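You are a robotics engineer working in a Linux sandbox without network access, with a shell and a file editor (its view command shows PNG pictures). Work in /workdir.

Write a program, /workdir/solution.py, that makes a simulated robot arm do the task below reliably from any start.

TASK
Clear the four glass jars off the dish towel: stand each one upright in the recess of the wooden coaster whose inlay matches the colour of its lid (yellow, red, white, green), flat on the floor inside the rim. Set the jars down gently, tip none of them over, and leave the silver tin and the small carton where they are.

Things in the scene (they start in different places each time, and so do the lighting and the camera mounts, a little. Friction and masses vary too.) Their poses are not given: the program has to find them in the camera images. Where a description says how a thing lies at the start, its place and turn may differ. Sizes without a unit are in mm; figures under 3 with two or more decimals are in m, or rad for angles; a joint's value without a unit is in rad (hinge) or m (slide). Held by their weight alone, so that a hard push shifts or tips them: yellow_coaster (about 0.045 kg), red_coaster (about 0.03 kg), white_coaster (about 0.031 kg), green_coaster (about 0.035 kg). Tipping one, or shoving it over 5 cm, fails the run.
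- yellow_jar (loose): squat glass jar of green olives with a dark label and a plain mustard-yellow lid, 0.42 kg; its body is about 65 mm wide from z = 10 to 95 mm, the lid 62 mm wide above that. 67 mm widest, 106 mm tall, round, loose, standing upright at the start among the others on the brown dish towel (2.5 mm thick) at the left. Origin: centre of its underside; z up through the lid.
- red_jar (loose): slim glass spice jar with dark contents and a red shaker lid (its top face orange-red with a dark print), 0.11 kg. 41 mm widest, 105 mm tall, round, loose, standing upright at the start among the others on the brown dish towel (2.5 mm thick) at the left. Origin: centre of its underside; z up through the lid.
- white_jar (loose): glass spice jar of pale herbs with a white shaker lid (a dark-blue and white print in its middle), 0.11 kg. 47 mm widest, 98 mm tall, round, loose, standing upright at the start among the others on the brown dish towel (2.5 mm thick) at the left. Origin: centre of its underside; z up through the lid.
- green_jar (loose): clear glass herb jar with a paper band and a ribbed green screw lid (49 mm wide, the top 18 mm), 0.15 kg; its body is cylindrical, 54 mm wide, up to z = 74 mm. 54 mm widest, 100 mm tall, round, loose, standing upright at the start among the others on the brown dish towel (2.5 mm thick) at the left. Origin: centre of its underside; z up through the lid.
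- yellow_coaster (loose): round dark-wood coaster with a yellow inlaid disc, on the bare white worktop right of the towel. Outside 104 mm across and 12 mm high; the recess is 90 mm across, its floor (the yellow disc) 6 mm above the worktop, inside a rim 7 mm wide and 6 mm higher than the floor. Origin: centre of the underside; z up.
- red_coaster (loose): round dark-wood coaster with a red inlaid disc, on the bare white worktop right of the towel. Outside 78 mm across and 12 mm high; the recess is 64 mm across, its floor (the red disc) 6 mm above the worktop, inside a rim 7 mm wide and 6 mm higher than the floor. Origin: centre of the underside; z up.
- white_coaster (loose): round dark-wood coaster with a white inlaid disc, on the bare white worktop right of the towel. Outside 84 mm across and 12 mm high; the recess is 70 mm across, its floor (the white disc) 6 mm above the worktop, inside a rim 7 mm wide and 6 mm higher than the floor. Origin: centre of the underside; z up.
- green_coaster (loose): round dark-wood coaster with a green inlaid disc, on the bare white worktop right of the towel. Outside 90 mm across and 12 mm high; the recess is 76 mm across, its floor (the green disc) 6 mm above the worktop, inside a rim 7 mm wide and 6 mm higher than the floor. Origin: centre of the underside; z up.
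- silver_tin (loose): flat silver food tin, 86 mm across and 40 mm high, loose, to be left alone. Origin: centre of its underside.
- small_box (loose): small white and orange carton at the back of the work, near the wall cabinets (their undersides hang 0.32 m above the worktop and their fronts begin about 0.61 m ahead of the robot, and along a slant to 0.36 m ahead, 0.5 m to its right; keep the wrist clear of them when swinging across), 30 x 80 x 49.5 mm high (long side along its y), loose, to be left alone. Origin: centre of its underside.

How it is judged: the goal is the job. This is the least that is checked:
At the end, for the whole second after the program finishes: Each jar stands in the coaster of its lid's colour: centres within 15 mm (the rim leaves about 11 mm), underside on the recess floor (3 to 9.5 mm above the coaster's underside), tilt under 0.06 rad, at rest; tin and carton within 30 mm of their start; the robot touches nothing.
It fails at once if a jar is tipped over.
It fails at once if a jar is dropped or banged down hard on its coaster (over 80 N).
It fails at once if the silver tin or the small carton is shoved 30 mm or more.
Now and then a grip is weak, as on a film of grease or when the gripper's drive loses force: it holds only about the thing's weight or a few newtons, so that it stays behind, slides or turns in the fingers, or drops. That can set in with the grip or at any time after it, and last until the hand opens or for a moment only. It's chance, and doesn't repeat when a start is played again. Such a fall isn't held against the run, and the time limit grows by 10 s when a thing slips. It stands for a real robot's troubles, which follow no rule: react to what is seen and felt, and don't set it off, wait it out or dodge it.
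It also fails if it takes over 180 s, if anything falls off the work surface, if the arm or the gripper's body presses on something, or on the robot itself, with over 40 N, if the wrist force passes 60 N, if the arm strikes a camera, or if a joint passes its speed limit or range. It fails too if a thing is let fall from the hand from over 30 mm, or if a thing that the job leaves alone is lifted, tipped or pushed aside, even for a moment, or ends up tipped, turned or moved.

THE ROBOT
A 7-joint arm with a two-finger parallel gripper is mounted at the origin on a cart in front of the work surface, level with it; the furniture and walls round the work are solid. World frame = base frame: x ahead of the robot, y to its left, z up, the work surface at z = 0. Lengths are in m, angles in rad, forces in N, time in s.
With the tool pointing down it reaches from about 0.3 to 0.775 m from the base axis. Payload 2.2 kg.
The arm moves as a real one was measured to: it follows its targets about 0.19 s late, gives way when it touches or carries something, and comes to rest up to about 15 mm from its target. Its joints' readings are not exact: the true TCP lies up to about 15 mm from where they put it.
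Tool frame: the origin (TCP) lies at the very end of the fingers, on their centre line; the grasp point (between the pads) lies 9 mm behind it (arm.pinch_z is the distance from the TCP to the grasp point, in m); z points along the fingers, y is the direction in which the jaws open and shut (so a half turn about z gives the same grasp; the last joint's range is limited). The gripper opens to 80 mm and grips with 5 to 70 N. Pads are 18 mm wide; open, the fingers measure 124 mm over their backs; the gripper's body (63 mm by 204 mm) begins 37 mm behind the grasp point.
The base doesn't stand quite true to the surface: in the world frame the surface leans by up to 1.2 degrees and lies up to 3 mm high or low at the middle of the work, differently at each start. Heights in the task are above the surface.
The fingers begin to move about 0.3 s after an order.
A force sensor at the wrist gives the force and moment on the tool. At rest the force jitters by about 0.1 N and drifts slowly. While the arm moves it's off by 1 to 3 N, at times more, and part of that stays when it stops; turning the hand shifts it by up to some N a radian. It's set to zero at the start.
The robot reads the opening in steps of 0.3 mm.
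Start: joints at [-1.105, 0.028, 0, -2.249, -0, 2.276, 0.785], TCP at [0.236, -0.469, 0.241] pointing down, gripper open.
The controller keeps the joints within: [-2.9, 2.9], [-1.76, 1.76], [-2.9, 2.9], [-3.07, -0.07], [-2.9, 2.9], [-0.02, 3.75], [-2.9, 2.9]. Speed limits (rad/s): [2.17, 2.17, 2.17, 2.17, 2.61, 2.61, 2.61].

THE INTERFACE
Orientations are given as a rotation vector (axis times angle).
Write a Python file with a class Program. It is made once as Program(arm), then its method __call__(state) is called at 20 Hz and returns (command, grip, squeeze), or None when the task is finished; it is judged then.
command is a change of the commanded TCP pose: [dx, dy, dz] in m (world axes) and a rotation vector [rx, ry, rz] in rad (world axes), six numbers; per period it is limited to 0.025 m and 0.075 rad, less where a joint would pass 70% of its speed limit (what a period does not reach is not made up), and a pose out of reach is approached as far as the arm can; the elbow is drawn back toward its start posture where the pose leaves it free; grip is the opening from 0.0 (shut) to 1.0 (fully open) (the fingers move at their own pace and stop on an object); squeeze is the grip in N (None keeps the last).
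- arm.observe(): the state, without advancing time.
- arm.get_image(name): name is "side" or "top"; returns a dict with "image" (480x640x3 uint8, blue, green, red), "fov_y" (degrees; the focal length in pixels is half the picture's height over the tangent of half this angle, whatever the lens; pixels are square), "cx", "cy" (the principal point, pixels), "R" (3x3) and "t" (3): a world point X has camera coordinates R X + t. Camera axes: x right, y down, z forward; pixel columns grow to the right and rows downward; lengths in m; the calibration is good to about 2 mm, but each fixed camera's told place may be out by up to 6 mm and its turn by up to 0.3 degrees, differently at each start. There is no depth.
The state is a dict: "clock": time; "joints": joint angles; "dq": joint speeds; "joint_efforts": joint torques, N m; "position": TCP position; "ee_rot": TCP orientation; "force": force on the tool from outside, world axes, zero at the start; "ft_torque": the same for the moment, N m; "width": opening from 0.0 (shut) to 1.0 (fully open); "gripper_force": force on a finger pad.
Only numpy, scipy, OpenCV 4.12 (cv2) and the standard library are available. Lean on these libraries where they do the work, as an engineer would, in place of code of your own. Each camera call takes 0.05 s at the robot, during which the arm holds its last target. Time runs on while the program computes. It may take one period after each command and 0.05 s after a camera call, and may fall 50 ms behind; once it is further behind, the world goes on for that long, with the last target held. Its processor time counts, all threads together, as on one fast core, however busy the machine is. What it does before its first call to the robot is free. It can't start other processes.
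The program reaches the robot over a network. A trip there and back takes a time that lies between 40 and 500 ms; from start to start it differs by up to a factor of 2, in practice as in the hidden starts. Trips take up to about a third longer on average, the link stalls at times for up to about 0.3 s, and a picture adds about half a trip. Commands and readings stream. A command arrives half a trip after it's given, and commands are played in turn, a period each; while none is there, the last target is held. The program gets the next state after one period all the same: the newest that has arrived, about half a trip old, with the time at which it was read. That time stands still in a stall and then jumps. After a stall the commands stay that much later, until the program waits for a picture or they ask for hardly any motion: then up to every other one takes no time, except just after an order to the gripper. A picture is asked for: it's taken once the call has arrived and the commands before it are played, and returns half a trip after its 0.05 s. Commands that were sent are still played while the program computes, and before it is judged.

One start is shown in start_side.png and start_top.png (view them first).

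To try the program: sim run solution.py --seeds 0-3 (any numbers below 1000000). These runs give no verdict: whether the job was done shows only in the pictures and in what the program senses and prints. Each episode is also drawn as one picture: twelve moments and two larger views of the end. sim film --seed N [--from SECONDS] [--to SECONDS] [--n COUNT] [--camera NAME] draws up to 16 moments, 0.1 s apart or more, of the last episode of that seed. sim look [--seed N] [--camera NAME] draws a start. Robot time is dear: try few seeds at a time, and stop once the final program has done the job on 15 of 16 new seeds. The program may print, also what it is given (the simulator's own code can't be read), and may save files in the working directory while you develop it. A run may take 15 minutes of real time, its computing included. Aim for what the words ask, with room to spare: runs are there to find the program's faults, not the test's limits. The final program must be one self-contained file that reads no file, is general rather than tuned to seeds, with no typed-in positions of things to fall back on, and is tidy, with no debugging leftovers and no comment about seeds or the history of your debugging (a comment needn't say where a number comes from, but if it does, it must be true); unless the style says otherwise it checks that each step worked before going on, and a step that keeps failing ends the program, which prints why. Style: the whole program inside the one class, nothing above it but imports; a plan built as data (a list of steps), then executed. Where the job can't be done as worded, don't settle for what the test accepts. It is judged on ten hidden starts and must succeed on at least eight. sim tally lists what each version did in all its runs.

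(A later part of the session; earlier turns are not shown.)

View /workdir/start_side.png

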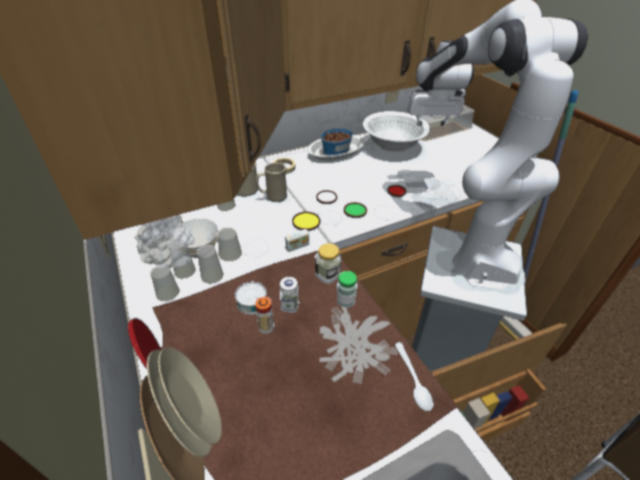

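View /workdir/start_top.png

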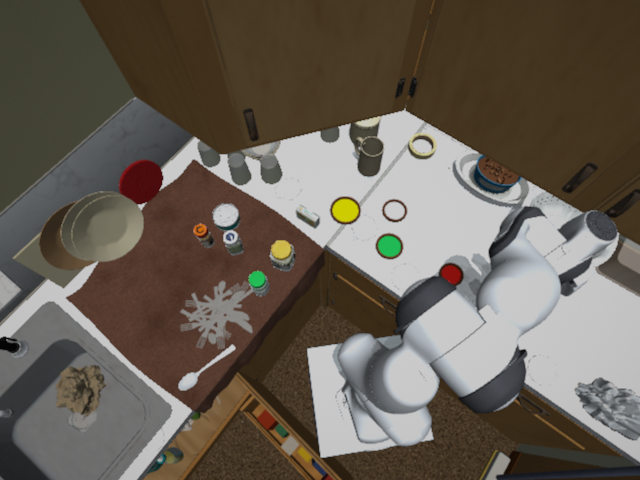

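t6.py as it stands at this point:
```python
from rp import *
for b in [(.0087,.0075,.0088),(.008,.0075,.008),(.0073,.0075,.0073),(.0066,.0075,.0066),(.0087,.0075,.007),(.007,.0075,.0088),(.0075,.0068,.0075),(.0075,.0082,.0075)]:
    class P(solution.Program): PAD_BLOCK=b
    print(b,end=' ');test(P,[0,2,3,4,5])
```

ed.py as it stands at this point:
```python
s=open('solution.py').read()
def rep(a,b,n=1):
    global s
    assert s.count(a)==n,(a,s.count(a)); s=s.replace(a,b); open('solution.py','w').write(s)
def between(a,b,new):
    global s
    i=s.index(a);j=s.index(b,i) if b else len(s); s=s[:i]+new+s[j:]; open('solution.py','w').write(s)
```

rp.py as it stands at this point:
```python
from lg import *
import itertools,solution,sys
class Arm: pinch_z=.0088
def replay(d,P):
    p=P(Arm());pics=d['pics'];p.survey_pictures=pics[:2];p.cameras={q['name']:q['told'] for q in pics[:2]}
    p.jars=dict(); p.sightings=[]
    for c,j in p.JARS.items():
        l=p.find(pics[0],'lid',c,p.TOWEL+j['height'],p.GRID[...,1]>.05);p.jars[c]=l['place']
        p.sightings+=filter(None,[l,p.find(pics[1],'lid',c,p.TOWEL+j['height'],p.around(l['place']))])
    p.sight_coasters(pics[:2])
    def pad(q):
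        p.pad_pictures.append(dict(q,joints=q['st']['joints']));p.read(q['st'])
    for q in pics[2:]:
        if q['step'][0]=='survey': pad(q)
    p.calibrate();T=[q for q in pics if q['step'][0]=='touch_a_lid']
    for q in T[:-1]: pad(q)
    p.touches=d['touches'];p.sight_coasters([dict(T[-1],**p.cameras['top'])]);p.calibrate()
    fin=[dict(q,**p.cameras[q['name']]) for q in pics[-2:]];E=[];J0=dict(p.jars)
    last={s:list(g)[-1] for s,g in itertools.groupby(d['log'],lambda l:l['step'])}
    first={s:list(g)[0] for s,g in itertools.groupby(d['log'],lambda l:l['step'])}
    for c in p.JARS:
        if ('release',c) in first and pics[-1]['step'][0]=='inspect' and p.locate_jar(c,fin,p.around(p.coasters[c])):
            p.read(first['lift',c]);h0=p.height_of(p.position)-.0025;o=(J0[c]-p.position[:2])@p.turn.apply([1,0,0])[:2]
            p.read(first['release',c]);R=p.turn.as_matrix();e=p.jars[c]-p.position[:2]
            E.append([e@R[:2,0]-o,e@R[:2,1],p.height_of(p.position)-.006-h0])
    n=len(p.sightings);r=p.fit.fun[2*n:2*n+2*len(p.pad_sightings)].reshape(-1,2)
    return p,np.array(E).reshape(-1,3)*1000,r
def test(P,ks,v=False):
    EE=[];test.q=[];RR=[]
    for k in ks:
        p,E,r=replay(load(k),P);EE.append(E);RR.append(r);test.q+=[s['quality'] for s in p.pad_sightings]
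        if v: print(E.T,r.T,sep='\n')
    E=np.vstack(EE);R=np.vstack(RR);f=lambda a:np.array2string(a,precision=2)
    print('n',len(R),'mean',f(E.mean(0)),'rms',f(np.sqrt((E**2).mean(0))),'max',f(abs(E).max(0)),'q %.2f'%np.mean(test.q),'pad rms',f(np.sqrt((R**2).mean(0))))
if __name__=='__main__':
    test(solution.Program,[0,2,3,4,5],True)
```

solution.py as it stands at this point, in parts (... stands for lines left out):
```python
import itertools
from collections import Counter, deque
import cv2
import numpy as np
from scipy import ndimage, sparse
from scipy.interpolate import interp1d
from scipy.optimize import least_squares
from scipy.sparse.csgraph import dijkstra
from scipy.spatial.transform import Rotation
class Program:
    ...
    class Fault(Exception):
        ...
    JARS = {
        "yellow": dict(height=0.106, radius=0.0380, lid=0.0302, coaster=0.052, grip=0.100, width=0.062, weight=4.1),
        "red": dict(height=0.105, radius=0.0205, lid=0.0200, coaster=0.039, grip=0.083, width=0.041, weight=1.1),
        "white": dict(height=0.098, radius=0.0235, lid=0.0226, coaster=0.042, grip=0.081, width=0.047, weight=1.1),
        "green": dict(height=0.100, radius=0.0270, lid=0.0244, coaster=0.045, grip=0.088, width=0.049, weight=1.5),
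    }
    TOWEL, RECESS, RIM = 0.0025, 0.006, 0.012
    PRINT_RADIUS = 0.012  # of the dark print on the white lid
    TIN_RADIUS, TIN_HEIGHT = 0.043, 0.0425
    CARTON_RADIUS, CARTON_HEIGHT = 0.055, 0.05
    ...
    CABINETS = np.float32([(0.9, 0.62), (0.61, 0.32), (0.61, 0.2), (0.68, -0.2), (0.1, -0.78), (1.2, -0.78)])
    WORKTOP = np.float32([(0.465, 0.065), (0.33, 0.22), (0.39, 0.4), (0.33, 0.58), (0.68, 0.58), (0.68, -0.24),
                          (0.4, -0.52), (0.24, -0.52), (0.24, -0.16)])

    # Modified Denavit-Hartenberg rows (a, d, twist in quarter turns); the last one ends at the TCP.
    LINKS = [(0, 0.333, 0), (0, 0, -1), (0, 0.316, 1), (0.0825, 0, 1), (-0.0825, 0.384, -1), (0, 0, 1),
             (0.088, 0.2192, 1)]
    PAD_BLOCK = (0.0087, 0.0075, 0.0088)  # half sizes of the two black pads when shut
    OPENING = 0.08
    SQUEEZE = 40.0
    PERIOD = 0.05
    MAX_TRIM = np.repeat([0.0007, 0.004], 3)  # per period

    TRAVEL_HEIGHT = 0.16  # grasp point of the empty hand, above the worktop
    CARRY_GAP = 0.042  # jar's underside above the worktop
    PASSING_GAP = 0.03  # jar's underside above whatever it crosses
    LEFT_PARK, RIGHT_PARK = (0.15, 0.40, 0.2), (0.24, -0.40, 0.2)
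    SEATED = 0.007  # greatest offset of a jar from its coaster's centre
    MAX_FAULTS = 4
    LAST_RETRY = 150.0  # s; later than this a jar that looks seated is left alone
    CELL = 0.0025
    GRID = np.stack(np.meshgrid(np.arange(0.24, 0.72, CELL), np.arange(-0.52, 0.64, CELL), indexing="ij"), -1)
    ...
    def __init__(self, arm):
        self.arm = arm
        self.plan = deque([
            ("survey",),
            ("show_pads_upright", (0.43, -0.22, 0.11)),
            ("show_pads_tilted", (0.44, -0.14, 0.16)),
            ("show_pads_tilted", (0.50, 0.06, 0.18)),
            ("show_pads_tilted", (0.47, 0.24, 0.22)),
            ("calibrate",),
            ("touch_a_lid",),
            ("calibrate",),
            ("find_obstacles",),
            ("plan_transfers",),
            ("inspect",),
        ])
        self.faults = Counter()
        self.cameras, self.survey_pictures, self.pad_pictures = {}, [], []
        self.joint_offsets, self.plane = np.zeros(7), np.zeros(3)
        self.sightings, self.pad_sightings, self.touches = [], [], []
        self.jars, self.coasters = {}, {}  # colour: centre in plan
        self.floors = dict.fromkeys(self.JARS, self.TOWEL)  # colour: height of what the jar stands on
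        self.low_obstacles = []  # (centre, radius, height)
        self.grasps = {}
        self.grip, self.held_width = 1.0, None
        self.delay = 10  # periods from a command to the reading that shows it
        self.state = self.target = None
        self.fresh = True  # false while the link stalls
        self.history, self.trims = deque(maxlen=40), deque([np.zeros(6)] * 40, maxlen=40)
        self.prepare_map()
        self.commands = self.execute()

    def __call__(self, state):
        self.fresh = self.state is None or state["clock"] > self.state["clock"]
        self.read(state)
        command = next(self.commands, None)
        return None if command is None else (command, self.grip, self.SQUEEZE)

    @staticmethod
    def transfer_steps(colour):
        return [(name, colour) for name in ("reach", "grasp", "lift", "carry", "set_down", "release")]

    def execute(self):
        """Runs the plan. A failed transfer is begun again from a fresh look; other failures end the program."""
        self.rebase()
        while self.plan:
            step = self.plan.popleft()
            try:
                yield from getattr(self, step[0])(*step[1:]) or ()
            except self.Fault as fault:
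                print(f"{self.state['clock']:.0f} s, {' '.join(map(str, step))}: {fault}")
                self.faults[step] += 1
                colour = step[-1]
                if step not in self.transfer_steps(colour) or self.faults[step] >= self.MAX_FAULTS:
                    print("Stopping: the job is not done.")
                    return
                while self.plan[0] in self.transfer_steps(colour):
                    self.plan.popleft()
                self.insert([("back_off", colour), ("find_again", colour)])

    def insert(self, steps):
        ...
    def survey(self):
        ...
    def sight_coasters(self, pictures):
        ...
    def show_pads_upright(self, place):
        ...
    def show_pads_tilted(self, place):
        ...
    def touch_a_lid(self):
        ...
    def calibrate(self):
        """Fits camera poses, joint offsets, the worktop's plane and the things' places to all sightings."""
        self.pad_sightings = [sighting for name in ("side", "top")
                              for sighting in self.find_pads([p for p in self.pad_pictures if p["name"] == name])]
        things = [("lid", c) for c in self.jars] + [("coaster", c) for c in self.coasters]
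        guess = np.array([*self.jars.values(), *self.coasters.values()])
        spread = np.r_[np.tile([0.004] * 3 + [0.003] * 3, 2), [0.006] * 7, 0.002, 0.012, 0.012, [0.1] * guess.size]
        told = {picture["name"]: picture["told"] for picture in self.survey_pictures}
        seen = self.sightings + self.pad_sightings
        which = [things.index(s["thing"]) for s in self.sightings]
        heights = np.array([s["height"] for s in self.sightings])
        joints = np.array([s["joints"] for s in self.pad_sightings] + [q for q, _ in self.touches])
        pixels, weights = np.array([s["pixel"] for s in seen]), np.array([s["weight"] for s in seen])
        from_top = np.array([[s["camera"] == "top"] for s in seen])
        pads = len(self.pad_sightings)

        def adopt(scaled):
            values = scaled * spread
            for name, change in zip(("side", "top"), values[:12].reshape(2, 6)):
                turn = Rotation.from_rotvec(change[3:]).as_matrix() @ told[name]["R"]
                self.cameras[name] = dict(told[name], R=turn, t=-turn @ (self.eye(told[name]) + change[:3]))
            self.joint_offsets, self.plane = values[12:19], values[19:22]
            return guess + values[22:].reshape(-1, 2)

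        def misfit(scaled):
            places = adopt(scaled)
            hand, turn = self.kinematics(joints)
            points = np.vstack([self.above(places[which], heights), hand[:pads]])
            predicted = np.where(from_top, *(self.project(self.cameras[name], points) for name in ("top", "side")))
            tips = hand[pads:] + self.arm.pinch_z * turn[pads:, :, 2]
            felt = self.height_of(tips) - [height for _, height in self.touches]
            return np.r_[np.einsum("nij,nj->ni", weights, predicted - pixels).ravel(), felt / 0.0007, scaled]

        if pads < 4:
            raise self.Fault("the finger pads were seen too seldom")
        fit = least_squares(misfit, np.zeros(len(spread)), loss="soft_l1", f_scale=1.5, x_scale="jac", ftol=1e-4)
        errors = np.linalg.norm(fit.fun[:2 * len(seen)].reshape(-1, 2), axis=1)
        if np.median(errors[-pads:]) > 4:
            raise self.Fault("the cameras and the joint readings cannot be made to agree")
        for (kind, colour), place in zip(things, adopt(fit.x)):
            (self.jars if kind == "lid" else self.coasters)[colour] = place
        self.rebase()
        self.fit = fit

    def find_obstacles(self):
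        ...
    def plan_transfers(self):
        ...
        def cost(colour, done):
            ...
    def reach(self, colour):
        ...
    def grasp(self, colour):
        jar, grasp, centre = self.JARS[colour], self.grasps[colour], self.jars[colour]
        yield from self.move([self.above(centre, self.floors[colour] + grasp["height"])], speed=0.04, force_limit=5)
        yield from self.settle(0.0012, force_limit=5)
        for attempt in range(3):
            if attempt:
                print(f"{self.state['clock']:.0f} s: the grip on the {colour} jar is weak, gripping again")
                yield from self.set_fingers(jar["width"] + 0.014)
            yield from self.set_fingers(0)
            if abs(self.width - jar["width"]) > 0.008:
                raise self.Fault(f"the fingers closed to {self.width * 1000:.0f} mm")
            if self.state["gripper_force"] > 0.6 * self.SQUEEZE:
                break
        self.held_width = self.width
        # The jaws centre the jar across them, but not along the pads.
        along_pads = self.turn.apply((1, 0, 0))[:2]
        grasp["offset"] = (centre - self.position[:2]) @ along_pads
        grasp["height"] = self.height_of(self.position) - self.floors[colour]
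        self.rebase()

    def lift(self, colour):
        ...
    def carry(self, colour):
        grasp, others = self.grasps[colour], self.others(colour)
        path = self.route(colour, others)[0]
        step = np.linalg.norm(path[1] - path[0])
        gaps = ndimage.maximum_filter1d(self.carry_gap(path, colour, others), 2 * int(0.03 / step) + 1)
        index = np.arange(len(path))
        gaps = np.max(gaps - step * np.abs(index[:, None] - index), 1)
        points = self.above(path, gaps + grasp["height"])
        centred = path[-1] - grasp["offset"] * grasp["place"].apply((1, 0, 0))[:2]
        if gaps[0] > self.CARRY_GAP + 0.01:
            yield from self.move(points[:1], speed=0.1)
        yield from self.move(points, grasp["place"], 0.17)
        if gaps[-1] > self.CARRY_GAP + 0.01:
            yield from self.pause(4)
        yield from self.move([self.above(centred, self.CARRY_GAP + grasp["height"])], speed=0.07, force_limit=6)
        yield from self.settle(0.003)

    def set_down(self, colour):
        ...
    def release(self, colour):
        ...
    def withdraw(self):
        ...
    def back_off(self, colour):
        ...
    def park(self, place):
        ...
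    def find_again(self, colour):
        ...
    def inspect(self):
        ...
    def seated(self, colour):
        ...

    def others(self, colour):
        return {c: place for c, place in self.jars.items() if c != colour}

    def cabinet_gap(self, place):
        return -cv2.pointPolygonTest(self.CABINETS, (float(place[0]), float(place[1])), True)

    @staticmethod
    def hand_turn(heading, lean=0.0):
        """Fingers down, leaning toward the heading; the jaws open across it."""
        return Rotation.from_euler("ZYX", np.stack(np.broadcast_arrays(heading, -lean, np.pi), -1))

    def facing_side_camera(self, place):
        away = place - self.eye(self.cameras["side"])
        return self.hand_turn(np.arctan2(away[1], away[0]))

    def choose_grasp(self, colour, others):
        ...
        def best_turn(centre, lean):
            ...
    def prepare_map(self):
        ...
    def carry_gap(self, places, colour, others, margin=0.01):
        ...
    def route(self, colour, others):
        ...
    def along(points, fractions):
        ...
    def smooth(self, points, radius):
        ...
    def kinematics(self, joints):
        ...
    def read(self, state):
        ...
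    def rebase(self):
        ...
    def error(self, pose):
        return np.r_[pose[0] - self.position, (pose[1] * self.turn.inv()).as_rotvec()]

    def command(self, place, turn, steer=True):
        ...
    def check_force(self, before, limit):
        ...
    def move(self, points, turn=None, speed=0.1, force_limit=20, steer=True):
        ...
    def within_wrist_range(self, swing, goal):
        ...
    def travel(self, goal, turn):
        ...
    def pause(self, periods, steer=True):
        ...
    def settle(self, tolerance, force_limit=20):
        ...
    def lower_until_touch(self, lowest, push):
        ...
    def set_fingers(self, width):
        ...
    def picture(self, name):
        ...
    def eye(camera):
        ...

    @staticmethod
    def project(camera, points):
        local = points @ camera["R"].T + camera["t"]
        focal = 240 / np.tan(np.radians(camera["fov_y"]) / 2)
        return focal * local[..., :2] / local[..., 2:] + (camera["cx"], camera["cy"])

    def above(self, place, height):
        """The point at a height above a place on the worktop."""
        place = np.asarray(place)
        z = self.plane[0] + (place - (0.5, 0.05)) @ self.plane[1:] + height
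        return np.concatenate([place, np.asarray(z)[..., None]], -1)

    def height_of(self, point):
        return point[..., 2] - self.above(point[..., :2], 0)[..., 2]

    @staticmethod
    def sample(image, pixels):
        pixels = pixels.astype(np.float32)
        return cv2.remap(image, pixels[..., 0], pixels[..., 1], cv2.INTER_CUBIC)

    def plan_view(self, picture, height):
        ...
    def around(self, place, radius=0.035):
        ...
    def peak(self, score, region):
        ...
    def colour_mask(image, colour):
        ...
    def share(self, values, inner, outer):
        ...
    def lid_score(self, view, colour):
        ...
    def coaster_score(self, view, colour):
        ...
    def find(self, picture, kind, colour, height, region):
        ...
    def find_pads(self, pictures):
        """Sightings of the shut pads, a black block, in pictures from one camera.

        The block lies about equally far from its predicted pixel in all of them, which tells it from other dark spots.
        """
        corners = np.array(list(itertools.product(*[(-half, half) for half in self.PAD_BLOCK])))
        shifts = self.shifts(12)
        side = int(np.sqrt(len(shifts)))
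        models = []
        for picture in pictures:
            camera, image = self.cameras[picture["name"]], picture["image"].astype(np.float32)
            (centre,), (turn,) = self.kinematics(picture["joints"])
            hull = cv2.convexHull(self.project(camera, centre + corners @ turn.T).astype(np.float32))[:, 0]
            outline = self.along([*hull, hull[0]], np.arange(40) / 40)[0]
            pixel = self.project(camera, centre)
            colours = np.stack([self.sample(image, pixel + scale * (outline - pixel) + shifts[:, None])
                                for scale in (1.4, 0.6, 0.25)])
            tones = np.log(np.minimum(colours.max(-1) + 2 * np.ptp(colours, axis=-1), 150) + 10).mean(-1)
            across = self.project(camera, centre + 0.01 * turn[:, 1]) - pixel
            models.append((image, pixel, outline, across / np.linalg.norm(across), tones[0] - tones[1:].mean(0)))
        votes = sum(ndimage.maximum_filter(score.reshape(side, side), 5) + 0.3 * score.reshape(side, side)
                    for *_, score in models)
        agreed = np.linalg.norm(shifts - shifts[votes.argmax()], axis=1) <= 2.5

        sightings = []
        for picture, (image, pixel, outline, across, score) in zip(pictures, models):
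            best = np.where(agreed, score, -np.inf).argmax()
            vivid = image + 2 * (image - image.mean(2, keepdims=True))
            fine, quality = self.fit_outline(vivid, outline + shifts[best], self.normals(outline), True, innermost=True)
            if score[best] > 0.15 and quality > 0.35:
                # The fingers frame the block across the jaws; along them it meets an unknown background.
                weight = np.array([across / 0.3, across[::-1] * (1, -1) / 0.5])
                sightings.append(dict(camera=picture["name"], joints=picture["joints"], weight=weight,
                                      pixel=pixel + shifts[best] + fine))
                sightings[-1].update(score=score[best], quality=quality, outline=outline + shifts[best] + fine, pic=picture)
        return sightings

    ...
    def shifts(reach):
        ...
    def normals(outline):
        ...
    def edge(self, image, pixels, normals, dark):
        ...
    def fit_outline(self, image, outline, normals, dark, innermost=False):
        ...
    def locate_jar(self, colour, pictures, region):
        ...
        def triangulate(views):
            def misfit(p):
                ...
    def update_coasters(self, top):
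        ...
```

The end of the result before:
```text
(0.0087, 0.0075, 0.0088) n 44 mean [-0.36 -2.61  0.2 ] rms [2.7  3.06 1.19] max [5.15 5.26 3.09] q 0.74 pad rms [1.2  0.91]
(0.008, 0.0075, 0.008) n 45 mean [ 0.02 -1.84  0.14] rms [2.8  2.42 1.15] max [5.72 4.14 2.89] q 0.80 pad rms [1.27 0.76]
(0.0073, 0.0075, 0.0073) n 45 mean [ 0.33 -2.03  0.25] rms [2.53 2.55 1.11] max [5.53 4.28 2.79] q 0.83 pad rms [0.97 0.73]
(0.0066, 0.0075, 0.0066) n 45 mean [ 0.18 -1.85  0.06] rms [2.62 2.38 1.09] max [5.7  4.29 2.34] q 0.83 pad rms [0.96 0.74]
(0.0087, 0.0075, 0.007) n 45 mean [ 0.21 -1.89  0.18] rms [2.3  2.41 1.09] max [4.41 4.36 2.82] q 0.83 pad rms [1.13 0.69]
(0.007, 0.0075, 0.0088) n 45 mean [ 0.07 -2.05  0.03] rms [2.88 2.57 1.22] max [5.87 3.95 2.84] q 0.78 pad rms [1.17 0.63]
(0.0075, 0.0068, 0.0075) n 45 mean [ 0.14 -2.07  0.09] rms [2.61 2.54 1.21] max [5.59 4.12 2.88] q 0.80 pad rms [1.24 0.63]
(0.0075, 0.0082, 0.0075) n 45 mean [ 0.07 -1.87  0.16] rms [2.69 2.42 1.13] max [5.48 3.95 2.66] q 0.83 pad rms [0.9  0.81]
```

```bash
cd /workdir; sed -i 's/PAD_BLOCK = (0.0087, 0.0075, 0.0088)/PAD_BLOCK = (0.0076, 0.0078, 0.0072)/' solution.py
python3 - <<'E'
r=open('rp.py').read()
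r=r.replace("p.read(first['release',c]);R=p.turn.as_matrix();e=p.jars[c]-p.position[:2]","p.read([l for l in d['log'] if l['step']==('release',c) and l['gripper_force']>5][-1]);R=p.turn.as_matrix();n=np.r_[p.plane[1:],-1];e=p.jars[c]-p.position[:2]-.085*(R[:2,2]-n[:2])@R[:2,1]*R[:2,1]")
r=r.replace("def test(P,ks,v=False):","""def play(d,b):
    if not np.any(b): return d
    import copy
    y=d['log'][0]['joints'].copy();Y=[];T=[l['clock'] for l in d['log']];Q=np.array([l['joints'] for l in d['log']])
    d=dict(d,log=[dict(l) for l in d['log']],pics=[dict(q) for q in d['pics']]);b=np.array(b);sg=np.sign(b);y=y.copy()
    for l in d['log']:
        q=l['joints'];y=np.clip(y,q-abs(b),q+abs(b));Y.append(y);l['joints']=q+sg*(y-q)
    def fix(q,i): return q+sg*(np.clip(Y[i],q-abs(b),q+abs(b))-q)
    for q in d['pics']:
        i=max(np.searchsorted(T,q['st']['clock'])-1,0);q['st']=dict(q['st'],joints=fix(q['st']['joints'],i))
    d['touches']=[(fix(q,abs(Q-q).sum(1).argmin()),h) for q,h in d['touches']]
    return d
def test(P,ks,v=False,b=0):""").replace("replay(load(k),P);EE","replay(play(load(k),b),P);EE")
open('rp.py','w').write(r)
E
cat > t6.py <<'E'
from rp import *
from multiprocessing import Pool
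def f(b):
    import io,contextlib
    o=io.StringIO()
    with contextlib.redirect_stdout(o): test(solution.Program,[0,2,3,4,5],b=np.array(b)*1e-3)
    return str(b)+' '+o.getvalue().strip()
B=[[0]*7,[1]*7,[2]*7,[3]*7,[1,0,0,0,0,0,0],[2,0,0,0,0,0,0],[2,0,2,0,0,0,0],[1,0,1,0,0,0,0],[0,1,0,1,0,0,0],[0,0,0,0,3,0,0],[0,0,0,0,0,3,0],[0,0,2,0,0,0,0]]
cv2.setNumThreads(1)
for x in Pool(4).map(f,B): print(x)
E
OMP_NUM_THREADS=1 python3 t6.py
```

```text
[0, 0, 0, 0, 0, 0, 0] n 45 mean [-0.76 -2.06  0.09] rms [2.41 2.62 1.11] max [4.78 4.96 2.73] q 0.83 pad rms [0.9  0.83]
[1, 1, 1, 1, 1, 1, 1] n 45 mean [-0.36 -2.38 -0.15] rms [2.52 3.01 1.17] max [5.   5.81 2.64] q 0.83 pad rms [0.86 0.81]
[2, 2, 2, 2, 2, 2, 2] n 45 mean [ 0.64 -3.09 -0.13] rms [2.52 3.53 1.04] max [4.63 6.52 2.35] q 0.84 pad rms [0.9  0.92]
[3, 3, 3, 3, 3, 3, 3] n 45 mean [ 1.44 -3.59 -0.1 ] rms [3.06 3.95 1.05] max [6.12 6.6  2.26] q 0.84 pad rms [0.83 1.02]
[1, 0, 0, 0, 0, 0, 0] n 45 mean [-0.42 -1.4   0.17] rms [2.34 2.06 1.13] max [5.22 3.89 2.8 ] q 0.84 pad rms [1.02 0.82]
[2, 0, 0, 0, 0, 0, 0] n 45 mean [-0.9   0.18 -0.03] rms [2.79 1.83 0.9 ] max [5.23 4.46 1.97] q 0.83 pad rms [0.89 0.79]
[2, 0, 2, 0, 0, 0, 0] n 45 mean [-0.87 -2.21  0.06] rms [2.59 2.81 0.95] max [5.19 5.12 2.08] q 0.84 pad rms [0.89 0.8 ]
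[1, 0, 1, 0, 0, 0, 0] n 45 mean [-0.82 -2.05  0.04] rms [2.47 2.61 1.09] max [4.61 4.98 2.58] q 0.84 pad rms [0.88 0.79]
[0, 1, 0, 1, 0, 0, 0] n 45 mean [-0.28 -2.36 -0.09] rms [2.7  3.06 0.95] max [5.82 5.85 2.03] q 0.83 pad rms [0.79 0.81]
[0, 0, 0, 0, 3, 0, 0] n 45 mean [-0.96 -1.76  0.03] rms [2.53 2.41 1.14] max [4.89 4.84 2.69] q 0.84 pad rms [0.86 0.82]
[0, 0, 0, 0, 0, 3, 0] n 45 mean [-1.14 -1.54 -0.04] rms [2.72 2.47 0.86] max [4.83 4.95 1.78] q 0.83 pad rms [0.76 0.87]
[0, 0, 2, 0, 0, 0, 0] n 45 mean [-0.89 -4.37  0.02] rms [2.73 4.77 1.03] max [5.19 7.17 2.29] q 0.84 pad rms [0.78 0.76]
```

```bash
cd /workdir; cat > exp3.txt <<'E'

class Program(Program):
    def __init__(s,arm):
        super().__init__(arm)
        r=np.random.default_rng(int(time.time()));pl=[('survey',)]
        for i in range(30):
            y=[-.2,-.05,.1,.25,.1,-.1,-.25,0,.2,.38][i//3]+r.uniform(-.04,.04)
            p=np.array([r.uniform(.38,.52 if y>-.15 else .46),y,r.uniform(.18,.21) if y>0.03 else r.uniform(.14,.18)])
            if i<18: pl.append(('show_pads_tilted',p))
            else: pl.append(('show_pads_upright',p))
        s.plan=deque(pl+[('calibrate',)])
E
cat solution.py wrap.py exp3.txt > exp3.py; sim run exp3.py --seeds 5-6
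```

```text
seed 5: ran (67.46 s, 2.44 s of it while the program computed)
  peaks (forces smoothed over 0.04 s; joint_speed as a share of its limit): {'wrist_N': 2.42, 'joint_speed': 0.42}
  printed:
    63.9-63.9 calibrate delay 11 pads 48 things 15 [ 4.3  6.9  0.5 -3.6 20.4 -9.3  0.  -1.6 -2.1 21.2] 
    /workdir/data/r_1799224628508.pkl
seed 6: ran (68.02 s, 2.55 s of it while the program computed)
  peaks (forces smoothed over 0.04 s; joint_speed as a share of its limit): {'wrist_N': 1.73, 'joint_speed': 0.4}
  printed:
    64.4-64.4 calibrate delay 11 pads 48 things 16 [ 3.6  5.2  5.  -3.3 17.2 -9.8 -0.   2.8 -8.5  6.9] 
    /workdir/data/r_1799224630900.pkl
seed 5 drawn, picture: /workdir/pics/film_22_5.png
seed 6 drawn, picture: /workdir/pics/film_22_6.png
2 run
```

```bash
cd /workdir; cat > t7.py <<'E'
from rp import *
from scipy.optimize import least_squares
np.set_printoptions(precision=2)
def prep(k):
    d=load(k);p=solution.Program(Arm());p.cameras=dict(d['cameras']);p.plane=d['plane'];p.joint_offsets=d['joint_offsets']
    T=np.array([l['clock'] for l in d['log']]);Q=np.array([l['joints'] for l in d['log']]);TQ=np.array([l['joint_efforts'] for l in d['log']])
    S=d['pad_sightings'];idx=[abs(Q-s['joints']).sum(1).argmin() for s in S]
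    def states(b):
        y=Q[0].copy();Y=[]
        for q in Q: y=np.clip(y,q-b,q+b);Y.append((y-q)/b)
        return np.array(Y)[idx]
    tau=np.array([TQ[max(i-1,0):i+2].mean(0) for i in idx])
    q=np.array([s['joints'] for s in S]);W=np.array([s['weight'] for s in S]);px=np.array([s['pixel'] for s in S])
    top=np.array([[s['camera']=='top'] for s in S]);th=d['sightings']
    xy0={('lid',c):v for c,v in d['jars'].items()}|{('coaster',c):v for c,v in d['coasters'].items()};keys=list(xy0)
    def res(x,dq,dt):
        C={}
        for n,ch in zip(('side','top'),x[:12].reshape(2,6)):
            t=d['pics'][n=='side']['told'];R=Rotation.from_rotvec(ch[3:]).as_matrix()@t['R'];C[n]=dict(t,R=R,t=-R@(p.eye(t)+ch[:3]))
        p.joint_offsets=x[12:19];p.plane=x[19:22];h,R=p.kinematics(q+dq);h=h+R@dt
        r=np.einsum('nij,nj->ni',W,np.where(top,p.project(C['top'],h),p.project(C['side'],h))-px)
        r2=[(p.project(C[s['camera']],p.above(xy0[s['thing']]+x[22+2*keys.index(s['thing']):][:2],s['height']))-s['pixel'])/.2 for s in th]
        return r,np.ravel(r2)
    return res,states(.002),tau,top
R=[prep(k) for k in(6,7)]
sp=np.r_[np.tile([.004]*3+[.003]*3,2),[.006]*7,.002,.012,.012,[.1]*16]
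for name,ub,uc,ut in[('none',0,0,0),('tool',0,0,1),('play',1,0,0),('flex',0,1,0),('both',1,1,0),('all',1,1,1)]:
    def f(u):
        b,c,t=u[76:83]*.003*ub,u[83:90]*np.array([2,2,2,2,20,20,20])*1e-4*uc,u[90:93]*.003*ut;o=[];f.r=[]
        for i,(res,st,tau,top) in enumerate(R):
            r,r2=res(u[38*i:38*i+38]*sp,st*b-c*tau,t);o+=[r.ravel(),r2];f.r.append(r)
        f.p=b*1e3,c*1e3,t*1e3
        return np.r_[np.concatenate(o),u]
    z=least_squares(f,np.zeros(93),loss='soft_l1',f_scale=1.5,x_scale='jac',ftol=1e-4);f(z.x)
    print(name,round(z.cost,1),*f.p,'\n    ',z.x[12:19]*6,z.x[50:57]*6,np.sqrt((np.vstack(f.r)**2).mean(0)))
    if name=='none': print(f.r[0].T,f.r[1].T,sep='\n')
print(R[0][2][[0,5,10,20,25,27,40]])
E
python3 t7.py
```

```text
none 84.9 [0. 0. 0. 0. 0. 0. 0.] [0. 0. 0. 0. 0. 0. 0.] [0. 0. 0.] 
     [ 4.32  6.88  0.48 -3.73 20.61 -9.25  0.  ] [ 3.65  5.17  5.01 -3.42 17.49 -9.71  0.  ] [1.18 0.63]
[[-1.65 -0.2  -1.62  3.27  2.43 -1.89 -0.7   0.44  1.1  -1.5  -0.56 -1.13  0.66  0.41  0.1   3.06  1.19 -1.4  -4.15 -2.6  -2.91  1.5   0.96  1.3  -1.8   0.71  2.14
  -1.65  0.49 -0.6   0.22  0.33  1.01  0.04 -0.3   0.23  0.43 -0.12 -0.26 -0.22  0.12  0.07  0.1   0.18 -0.24 -0.11  0.52  0.35]
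 [ 0.49  0.17 -0.03  1.16  0.45 -0.73 -0.88 -0.33 -0.51 -0.5  -0.33  0.78  0.21 -0.37 -0.18 -0.44  0.43  0.3  -0.42 -0.24  0.55  0.88  2.23 -0.1  -0.23 -0.05 -1.04
  -0.18  1.04 -0.32  0.38  0.22  0.4   0.16  0.27  0.33 -0.05  0.34  0.07 -0.81 -3.53 -0.26  0.57 -0.09 -0.62  0.21  0.48 -0.  ]]
[[-0.38  0.25 -0.42 -1.01  0.27 -0.06  0.16  1.09 -0.43 -0.74 -0.46 -0.19 -0.61  0.5   0.24 -0.62  1.61  0.91 -2.27 -2.28 -3.41  0.93  0.49  0.42  0.43 -1.94  0.29
   0.44  0.33 -0.82  0.29  0.49  0.03 -0.05  0.17  0.12  0.54  0.2  -0.43 -0.46 -0.2   0.26  0.46  0.02  0.09  0.43  0.22  0.41]
 [ 0.31 -0.28  1.39  0.41  0.87  0.05  0.    0.56 -0.06 -0.47  0.48 -0.03  0.64  0.17 -0.06 -0.41  0.38 -0.31  0.03 -0.04 -0.2  -0.29 -0.65  0.36  0.57  0.02 -0.79
   0.76 -0.42  0.27 -0.05  0.02 -0.04  0.16  0.41 -0.21  0.2  -0.26 -0.63 -0.7  -0.23 -0.43  0.    0.04 -0.02 -0.06  0.5   0.23]]
tool 82.7 [-0. -0. -0.  0.  0.  0.  0.] [ 0.  0.  0. -0. -0.  0. -0.] [-0.62 -0.84  3.52] 
     [ 4.67  4.94  0.44 -4.55 13.45 -4.49 -0.01] [ 3.73  3.01  5.25 -4.44 11.15 -4.74  0.01] [1.18 0.63]
play 83.1 [0.48 0.32 0.52 0.41 1.1  1.02 0.  ] [0. 0. 0. 0. 0. 0. 0.] [0. 0. 0.] 
     [ 4.18  6.38  0.16 -4.03 21.92 -9.31  0.  ] [ 3.02  5.02  5.15 -3.5  18.01 -9.77 -0.  ] [1.14 0.64]
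flex 79.5 [ 0. -0. -0.  0. -0. -0.  0.] [-0.04  0.06  0.01  0.24 -0.32  3.49 -0.  ] [0. 0. 0.] 
     [ 4.95  2.66  0.68 -0.67 14.55 -4.52  0.  ] [ 3.5   1.46  5.6  -0.44 10.87 -4.79  0.  ] [1.12 0.65]
both 77.2 [ 0.88  0.52  0.81  0.42  1.71 -0.89  0.  ] [-0.05  0.07  0.02  0.19 -0.9   4.89  0.  ] [0. 0. 0.] 
     [ 5.16  2.65  0.16 -0.9  13.01 -2.57  0.  ] [ 3.35  1.56  5.75 -0.44  8.59 -3.27  0.  ] [1.11 0.62]
all 76.1 [ 0.82  0.45  0.71  0.4   1.65 -0.38  0.04] [-0.04  0.05  0.01  0.19 -1.09  3.98  0.01] [-0.5  -0.54  2.37] 
     [ 5.22  1.79  0.11 -1.56  9.5  -0.79 -0.01] [ 3.29  0.53  5.81 -1.32  6.06 -1.04  0.01] [1.11 0.62]
[[ -0.21 -29.18   0.31  17.6    1.04   1.51  -0.34]
 [  0.24 -20.47  -0.85  17.06  -0.75   0.7   -0.33]
 [ -0.   -28.13  -0.02  17.33  -1.     0.09  -0.35]
 [ -1.19 -30.94   0.13  16.51  -0.4    2.97   0.34]
 [  0.71 -29.45   0.1   19.9   -0.39   1.51  -0.34]
 [  0.88 -34.69   0.97  20.49  -0.11   1.48   0.29]
 [  0.   -28.13  -0.03  17.33  -1.     0.09  -0.34]]
```

```bash
cd /workdir; cp solution.py v1.py; cat > t8.py <<'E'
from rp import *
from multiprocessing import Pool
import io,contextlib
src=open('v1.py').read()
def make(mode='edge',mean=[0]*7,sj=[6]*7,tool=0,sa=.3):
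    s=src.replace("[0.006] * 7",str([x*1e-3 for x in sj])).replace("values[12:19], values","values[12:19]+np.array(%s)*1e-3, values"%mean)
    s=s.replace("hand[:pads]])","hand[:pads]+%g*turn[:pads,:,2]])"%(tool*1e-3)).replace("across / 0.3","across / %g"%sa)
    if mode!='edge':
        s=s.replace("            if score[best] > 0.15",'''            c = pixel + shifts[best] + fine
            g = self.shifts(4)
            v = self.sample(image, c + g[None])[0]; v = v.max(-1) + 2*np.ptp(v,axis=-1)
            al = across[::-1]*(1,-1)
            win = (abs(g@al) < 0.8*np.abs((outline-pixel)@al).max()) & (abs(g@across) < 1+np.abs((outline-pixel)@across).max())
            lo = np.percentile(v[win],3)
            w = np.clip(lo + %g - v, 0, None) * win
            fine = fine + across * ((w@g/w.sum())@across)
            if score[best] > 0.15'''%mode)
    n={};exec(s,n);return n['Program']
def ex(P):
    o=[]
    for k in(6,7):
        d=load(k);p=P(Arm());p.survey_pictures=d['pics'][:2];p.cameras={q['name']:q['told'] for q in d['pics'][:2]};p.pad_pictures=d['pics'][2:]
        p.sightings=d['sightings'];p.jars=d['jars'];p.coasters=d['coasters'];p.read(d['log'][0]);p.calibrate();n=len(p.sightings)
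        r=p.fit.fun[2*n:2*n+2*len(p.pad_sightings)].reshape(-1,2);o.append(np.r_[r[:18].std(0),r[18:30].std(0),r[30:].std(0)]);j=p.joint_offsets*1e3
    return np.array2string(np.mean(o,0),precision=2),j
def f(kw):
    o=io.StringIO();P=make(**kw)
    with contextlib.redirect_stdout(o): test(P,[0,2,3,4,5]);print('      ',*ex(P))
    return str(kw)+' '+o.getvalue().strip()
cv2.setNumThreads(1)
if __name__=='__main__':
  m=[3.5,5,3,-4,18,-9,0];w=[6,6,6,6,20,20,6]
  for x in Pool(4).map(f,[{},dict(mode=25),dict(mode=45),dict(mode=70),dict(mode=45,mean=m),dict(mode=45,sj=w),dict(mode=45,tool=2),dict(mode=45,tool=4),dict(mode=45,tool=2,sj=w),dict(mode=45,tool=-2),dict(mode=45,mean=m,sa=.2),dict(mode=45,sj=w,sa=.2)]): print(x)
E
OMP_NUM_THREADS=1 python3 t8.py
```

```text
{} n 45 mean [-0.76 -2.06  0.09] rms [2.41 2.62 1.11] max [4.78 4.96 2.73] q 0.83 pad rms [0.9  0.83]
       [1.12 0.5  1.66 0.64 0.3  0.6 ] [ 3.6  5.2  5.  -3.3 17.2 -9.8  0. ]
{'mode': 25} n 45 mean [-0.73 -2.29  0.03] rms [2.47 2.81 1.01] max [4.79 5.17 1.91] q 0.84 pad rms [0.69 0.8 ]
       [0.64 0.49 0.92 0.66 0.35 0.6 ] [ 3.9  4.6  5.  -3.7 17.7 -9.1  0. ]
{'mode': 45} n 45 mean [-0.77 -2.26  0.04] rms [2.52 2.79 0.99] max [4.83 5.29 1.99] q 0.84 pad rms [0.67 0.81]
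       [0.6  0.49 0.95 0.65 0.27 0.6 ] [ 4.   4.6  5.  -3.7 17.4 -9.   0. ]
{'mode': 70} n 45 mean [-0.69 -2.28  0.03] rms [2.49 2.8  1.02] max [4.95 5.3  2.04] q 0.84 pad rms [0.72 0.81]
       [0.58 0.49 0.98 0.65 0.25 0.6 ] [ 4.1  4.7  5.  -3.7 17.3 -9.1  0. ]
{'mode': 45, 'mean': [3.5, 5, 3, -4, 18, -9, 0]} n 45 mean [-0.28 -1.58 -0.22] rms [2.32 2.06 1.06] max [5.19 3.6  2.18] q 0.85 pad rms [0.58 0.58]
       [0.6  0.49 0.95 0.65 0.28 0.58] [ 4.5  5.   4.5 -4.4 20.2 -8.4 -0. ]
{'mode': 45, 'sj': [6, 6, 6, 6, 20, 20, 6]} n 45 mean [-0.19 -1.57 -0.08] rms [2.29 2.16 1.02] max [5.3  4.66 1.75] q 0.84 pad rms [0.6  0.73]
       [0.6  0.49 0.94 0.65 0.26 0.57] [ 3.9  3.5  4.6 -4.8 21.9 -7.6 -0. ]
{'mode': 45, 'tool': 2} n 45 mean [-1.51 -3.65  0.73] rms [3.04 4.07 1.26] max [5.64 6.79 3.02] q 0.84 pad rms [0.64 0.76]
       [0.6  0.49 0.94 0.65 0.27 0.6 ] [ 3.9  3.2  5.2 -4.3 17.1 -4.5  0. ]
{'mode': 45, 'tool': 4} n 45 mean [-2.49 -5.2   1.41] rms [3.91 5.55 1.82] max [7.2  8.91 4.14] q 0.83 pad rms [0.62 0.77]
       [0.61 0.5  0.95 0.64 0.27 0.6 ] [ 3.7  1.9  5.4 -4.8 16.3 -0.6 -0. ]
{'mode': 45, 'tool': 2, 'sj': [6, 6, 6, 6, 20, 20, 6]} n 45 mean [-1.23 -3.2   0.63] rms [2.75 3.59 1.21] max [5.03 6.42 2.74] q 0.83 pad rms [0.6  0.73]
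       [0.61 0.49 0.94 0.65 0.26 0.57] [ 3.7  2.   4.8 -5.6 22.5 -2.6  0. ]
{'mode': 45, 'tool': -2} n 45 mean [ 0.08 -0.82 -0.7 ] rms [2.31 1.72 1.28] max [5.36 3.51 2.57] q 0.83 pad rms [0.73 0.91]
       [0.59 0.49 0.95 0.67 0.28 0.6 ] [  4.2   5.9   4.8  -2.9  17.2 -13.9  -0. ]
{'mode': 45, 'mean': [3.5, 5, 3, -4, 18, -9, 0], 'sa': 0.2} n 45 mean [-0.26 -1.62 -0.12] rms [2.37 2.07 1.06] max [5.21 3.38 1.82] q 0.84 pad rms [0.81 0.59]
       [0.89 0.49 1.37 0.65 0.39 0.61] [ 4.8  4.3  4.4 -4.6 20.7 -8.3 -0. ]
{'mode': 45, 'sj': [6, 6, 6, 6, 20, 20, 6], 'sa': 0.2} n 45 mean [-0.2  -1.54  0.03] rms [2.3  2.1  1.05] max [5.4  4.4  1.79] q 0.84 pad rms [0.82 0.75]
       [0.89 0.49 1.36 0.65 0.38 0.6 ] [ 4.2  2.9  4.5 -5.1 22.8 -7.3 -0. ]
```

```bash
cd /workdir; python3 - <<'E'
from ed import *
between('''            if score[best] > 0.15''','''        return sightings''','''            if score[best] < 0.15 or quality < 0.35:
                continue
            # Across the jaws the fingers frame the block evenly, so there its darkness gives the centre best.
            axes = np.array([across, across[::-1] * (1, -1)])
            centre, patch = pixel + shifts[best] + fine, self.shifts(4)
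            half = np.abs((outline - pixel) @ axes.T).max(0)
            patch = patch[np.all(np.abs(patch @ axes.T) < (half[0] + 1, 0.8 * half[1]), axis=1)]
            tone = self.tone(self.sample(image, centre + patch[None])[0])
            darkness = np.maximum(np.percentile(tone, 3) + 45 - tone, 0)
            centre = centre + across * (np.average(patch, 0, darkness) @ across)
            sightings.append(dict(camera=picture["name"], joints=picture["joints"], pixel=centre,
                                  weight=axes / [[0.22], [0.4]]))
            sightings[-1].update(score=score[best], quality=quality, outline=outline + centre - pixel, pic=picture)
''')
rep("np.log(np.minimum(colours.max(-1) + 2 * np.ptp(colours, axis=-1), 150) + 10)","np.log(np.minimum(self.tone(colours), 150) + 10)")
rep('''    @staticmethod
    def shifts''','''    @staticmethod
    def tone(colours):
        """How far colours are from a neutral black."""
        return colours.max(-1) + 2 * np.ptp(colours, axis=-1)

    @staticmethod
    def shifts''')
between('    def above(','    @staticmethod\n    def sample','''    def above(self, place, height):
        """The point at a height above a place on the worktop, square to it."""
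        place, height = np.asarray(place), np.asarray(height)[..., None]
        level = self.plane[0] + (place - (0.5, 0.05)) @ self.plane[1:, None]
        return np.concatenate([place - height * self.plane[1:], level + height], -1)

    def height_of(self, point):
        return point[..., 2] - self.above(point[..., :2], 0)[..., 2]

''')
rep('''    @staticmethod
    def hand_turn(heading, lean=0.0):
        """Fingers down, leaning toward the heading; the jaws open across it."""
        return Rotation''','''    def hand_turn(self, heading, lean=0.0):
        """Fingers toward the worktop, leaning toward the heading; the jaws open across it."""
        slope = Rotation.from_rotvec((self.plane[2], -self.plane[1], 0))
        return slope * Rotation''')
between("        # The jaws centre the jar","        self.rebase()",'''        # The jar's base in the hand's frame; the jaws have centred it between them.
        self.load = self.turn.inv().apply(self.above(centre, self.floors[colour]) - self.position) * (1, 0, 1)
        grasp["height"] = self.height_of(self.position) - self.floors[colour]
''')
rep('''        centred = path[-1] - grasp["offset"] * grasp["place"].apply((1, 0, 0))[:2]
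''','''        hover = self.above(path[-1], self.RECESS) - grasp["place"].apply(self.load)
        hover[2] += self.CARRY_GAP - self.RECESS
''')
rep('''[self.above(centred, self.CARRY_GAP + grasp["height"])]''','[hover]')
rep('''        return np.r_[pose[0] - self.position, (pose[1] * self.turn.inv()).as_rotvec()]''','''        """From the hand's pose to the given one; while a jar is held, its base is what counts."""
        point = self.load if self.held_width else np.zeros(3)
        shift = pose[0] + pose[1].apply(point) - self.position - self.turn.apply(point)
        return np.r_[shift, (pose[1] * self.turn.inv()).as_rotvec()]''')
rep("        self.grip, self.held_width = 1.0, None\n","        self.grip, self.held_width, self.load = 1.0, None, np.zeros(3)\n")
rep("self.joint_offsets, self.plane = np.zeros(7), np.zeros(3)","self.joint_offsets, self.plane = self.USUAL_OFFSETS, np.zeros(3)")
rep("self.plane = values[12:19], values","self.plane = self.USUAL_OFFSETS + values[12:19], values")
rep("    OPENING = 0.08\n","    USUAL_OFFSETS = np.zeros(7)\n    OPENING = 0.08\n")
E
cat > gf.py <<'E'
from rp import *
from scipy.optimize import least_squares
np.set_printoptions(precision=2)
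P=solution.Program
def prep(k):
    d=load(k);G=[]
    if d['touches']:
        p,_,_=replay(d,P);J=None
    else:
        p=P(Arm());p.survey_pictures=d['pics'][:2];p.cameras={q['name']:q['told'] for q in d['pics'][:2]};p.pad_pictures=d['pics'][2:]
        p.sightings=d['sightings'];p.jars=d['jars'];p.coasters=d['coasters'];p.read(d['log'][0]);p.calibrate()
    S=p.pad_sightings;th=list(p.sightings);xy0={s['thing']:s['place'] for s in th}
    if d['pics'][-1]['step'][0]=='inspect':
      for c in p.JARS:
        if sum(1 for s,g in itertools.groupby(d['log'],lambda l:l['step']) if s==('lift',c))!=1 or (c=='yellow' and k==0): continue
        a=[l for l in d['log'] if l['step']==('lift',c)][0];L=[l for l in d['log'] if l['step']==('set_down',c)]
        z=np.array([l['pos'][2] for l in L]);b=L[np.argmax(z<z.min()+.0005)];h=p.JARS[c]['height']+.006
        ss=[p.find(dict(q,**p.cameras[q['name']]),'lid',c,h,p.around(p.coasters[c],.02)) for q in d['pics'][-2:]]
        if ss[0]: th.append(dict(ss[0],thing=('end',c)));xy0['end',c]=ss[0]['place'];G.append((c,a['joints'],b['joints'],L[-1]['joints']))
    q=np.array([s['joints'] for s in S]);W=np.array([s['weight'] for s in S]);px=np.array([s['pixel'] for s in S]);top=np.array([[s['camera']=='top'] for s in S]);keys=list(xy0)
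    wi=[keys.index(s['thing']) for s in th];X0=np.array([xy0[k] for k in keys]);hs=np.array([s['height'] for s in th]);tp=np.array([[s['camera']=='top'] for s in th]);tpx=np.array([s['pixel'] for s in th])
    def res(x,mu,dt):
        C={}
        for n,ch in zip(('side','top'),x[:12].reshape(2,6)):
            t=d['pics'][n=='side']['told'];R=Rotation.from_rotvec(ch[3:]).as_matrix()@t['R'];C[n]=dict(t,R=R,t=-R@(p.eye(t)+ch[:3]))
        p.joint_offsets=x[12:19]+mu;p.plane=x[19:22];h,R=p.kinematics(q);h=h+R@dt;X=X0+x[22:22+X0.size].reshape(-1,2)
        r=np.einsum('nij,nj->ni',W,np.where(top,p.project(C['top'],h),p.project(C['side'],h))-px)
        pt=p.above(X[wi],hs);r2=(np.where(tp,p.project(C['top'],pt),p.project(C['side'],pt))-tpx)/.2
        g=[]
        for c,a,b,e in G:
            h,R=p.kinematics([a,b,e]);l=R[0].T@(p.above(X[keys.index(('lid',c))],.0025)-h[0])*(1,0,1)
            er=p.above(X[keys.index(('end',c))],.006)-(h[1]+R[1]@l);er[2]=(p.above(X[keys.index(('end',c))],.006)-(h[2]+R[2]@l))[2];g.append([er[:2]@R[1][:2,0],er[:2]@R[1][:2,1],er[2]])
        t=[(p.height_of(h[0]+.0088*R[0,:,2])-hh)/.0007 for qq,hh in d['touches'] for h,R in [p.kinematics(qq)]]
        return np.r_[r.ravel(),r2.ravel(),t],np.reshape(g,(-1,3))*1e3
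    return res
def fit(R,sj,gt,mu=None,dt=None):
    sp=np.r_[np.tile([.004]*3+[.003]*3,2),np.ones(7)*sj,.002,.012,.012,[.1]*24];n=len(R)
    def one(i,u,g):
        m=g[:7]*.03 if mu is None else mu;t=g[7:]*.003 if dt is None else dt
        r,e=R[i](u*sp,m,t);return np.r_[r,(e/[1,.8,.6]).ravel()*gt,u],e
    def f(u): return np.concatenate([one(i,u[10+46*i:56+46*i],u[:10])[0] for i in range(n)]+[u[:10]])
    def jac(u):
        B=[]
        for i in range(n):
            ix=np.r_[0:10,10+46*i:56+46*i];v=u[ix];g=lambda v:one(i,v[10:],v[:10])[0];r0=g(v);J=np.zeros((len(r0),len(u)))
            J[:,ix]=np.array([(g(v+1e-5*e)-r0)/1e-5 for e in np.eye(56)]).T;B.append(J)
        return np.vstack(B+[np.eye(10,len(u))])
    z=least_squares(f,np.zeros(10+46*n),jac,loss='soft_l1',f_scale=1.5,x_scale='jac',ftol=1e-4);u=z.x
    E=np.vstack([one(i,u[10+46*i:56+46*i],u[:10])[1] for i in range(n)])
    print('sj',sj,'gt',gt,'cost %.1f'%z.cost,'mu',u[:7]*30,'dt',u[7:10]*3,'E mean',E.mean(0),'rms',np.sqrt((E**2).mean(0)),'max',abs(E).max(0))
    return u[:7]*.03,u[7:10]*.003,u[10:].reshape(n,46)[:,12:19]*sj*1e3
if __name__=='__main__':
    R=[prep(k) for k in(0,2,3,4,5,6,7)]
    fit(R,.006,0,np.zeros(7),np.zeros(3))
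    for sj in(.001,.003,.006):
        m,t,o=fit(R,sj,1);fit(R,sj,0,m,t)
    print(o)
    m,t,o=fit(R,.003,1,None,np.zeros(3));fit(R,.003,0,m,np.zeros(3))
E
time python3 gf.py
```

```text
sj 0.006 gt 0 cost 151.9 mu [0. 0. 0. 0. 0. 0. 0.] dt [0. 0. 0.] E mean [-0.64 -2.24  0.05] rms [2.16 2.76 1.  ] max [4.48 4.99 2.4 ]
sj 0.001 gt 1 cost 146.9 mu [ 6.17  3.93  0.85 -6.7  34.   -2.5  14.03] dt [ 1.21  0.01 -0.21] E mean [ 0.42 -0.01  0.02] rms [1.28 0.57 0.21] max [3.88 1.45 0.47]
sj 0.001 gt 0 cost 122.6 mu [0. 0. 0. 0. 0. 0. 0.] dt [0. 0. 0.] E mean [0.92 0.03 0.03] rms [1.93 1.12 0.92] max [5.27 2.6  2.11]
sj 0.003 gt 1 cost 145.5 mu [ 6.27  3.99  0.72 -6.53 33.96 -2.45 14.95] dt [ 1.15  0.08 -0.23] E mean [ 0.4  -0.01  0.02] rms [1.26 0.57 0.21] max [3.79 1.45 0.47]
sj 0.003 gt 0 cost 120.9 mu [0. 0. 0. 0. 0. 0. 0.] dt [0. 0. 0.] E mean [ 0.94 -0.03  0.05] rms [1.95 1.18 0.94] max [5.26 2.85 2.28]
sj 0.006 gt 1 cost 144.4 mu [ 6.54  3.97  0.39 -6.42 33.98 -2.37 15.3 ] dt [ 1.08  0.15 -0.25] E mean [ 0.39 -0.    0.02] rms [1.24 0.56 0.21] max [3.66 1.44 0.47]
sj 0.006 gt 0 cost 119.6 mu [0. 0. 0. 0. 0. 0. 0.] dt [0. 0. 0.] E mean [ 0.93 -0.04  0.07] rms [1.94 1.27 0.99] max [5.19 3.07 2.54]
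[[-0.34  2.79 -0.18  1.46 -0.5   0.84  0.16]
 [ 0.45  2.7  -0.55 -0.48  0.79  1.97  0.15]
 [-0.64  0.28 -0.13 -0.8   1.84 -0.78  0.1 ]
 [-0.8  -0.6   1.01  0.91  0.35  0.74  0.03]
 [ 0.65 -2.71 -0.38  0.53 -0.65 -1.8   0.12]
 [ 0.45 -0.73 -0.94 -1.33  0.52  0.24 -0.01]
 [ 0.48 -1.46  1.19 -0.54 -1.24 -1.31  0.03]]
sj 0.003 gt 1 cost 150.3 mu [ 1.6   3.33  4.98 -7.35 30.51 -2.53 14.5 ] dt [ 0. -0.  0.] E mean [ 0.31 -0.13  0.02] rms [1.22 0.64 0.2 ] max [3.57 1.38 0.44]
sj 0.003 gt 0 cost 124.1 mu [0. 0. 0. 0. 0. 0. 0.] dt [0. 0. 0.] E mean [ 0.38 -0.69  0.14] rms [1.84 1.41 0.95] max [4.81 2.51 2.28]

real	1m35.051s
user	2m48.849s
sys	0m1.568s
```

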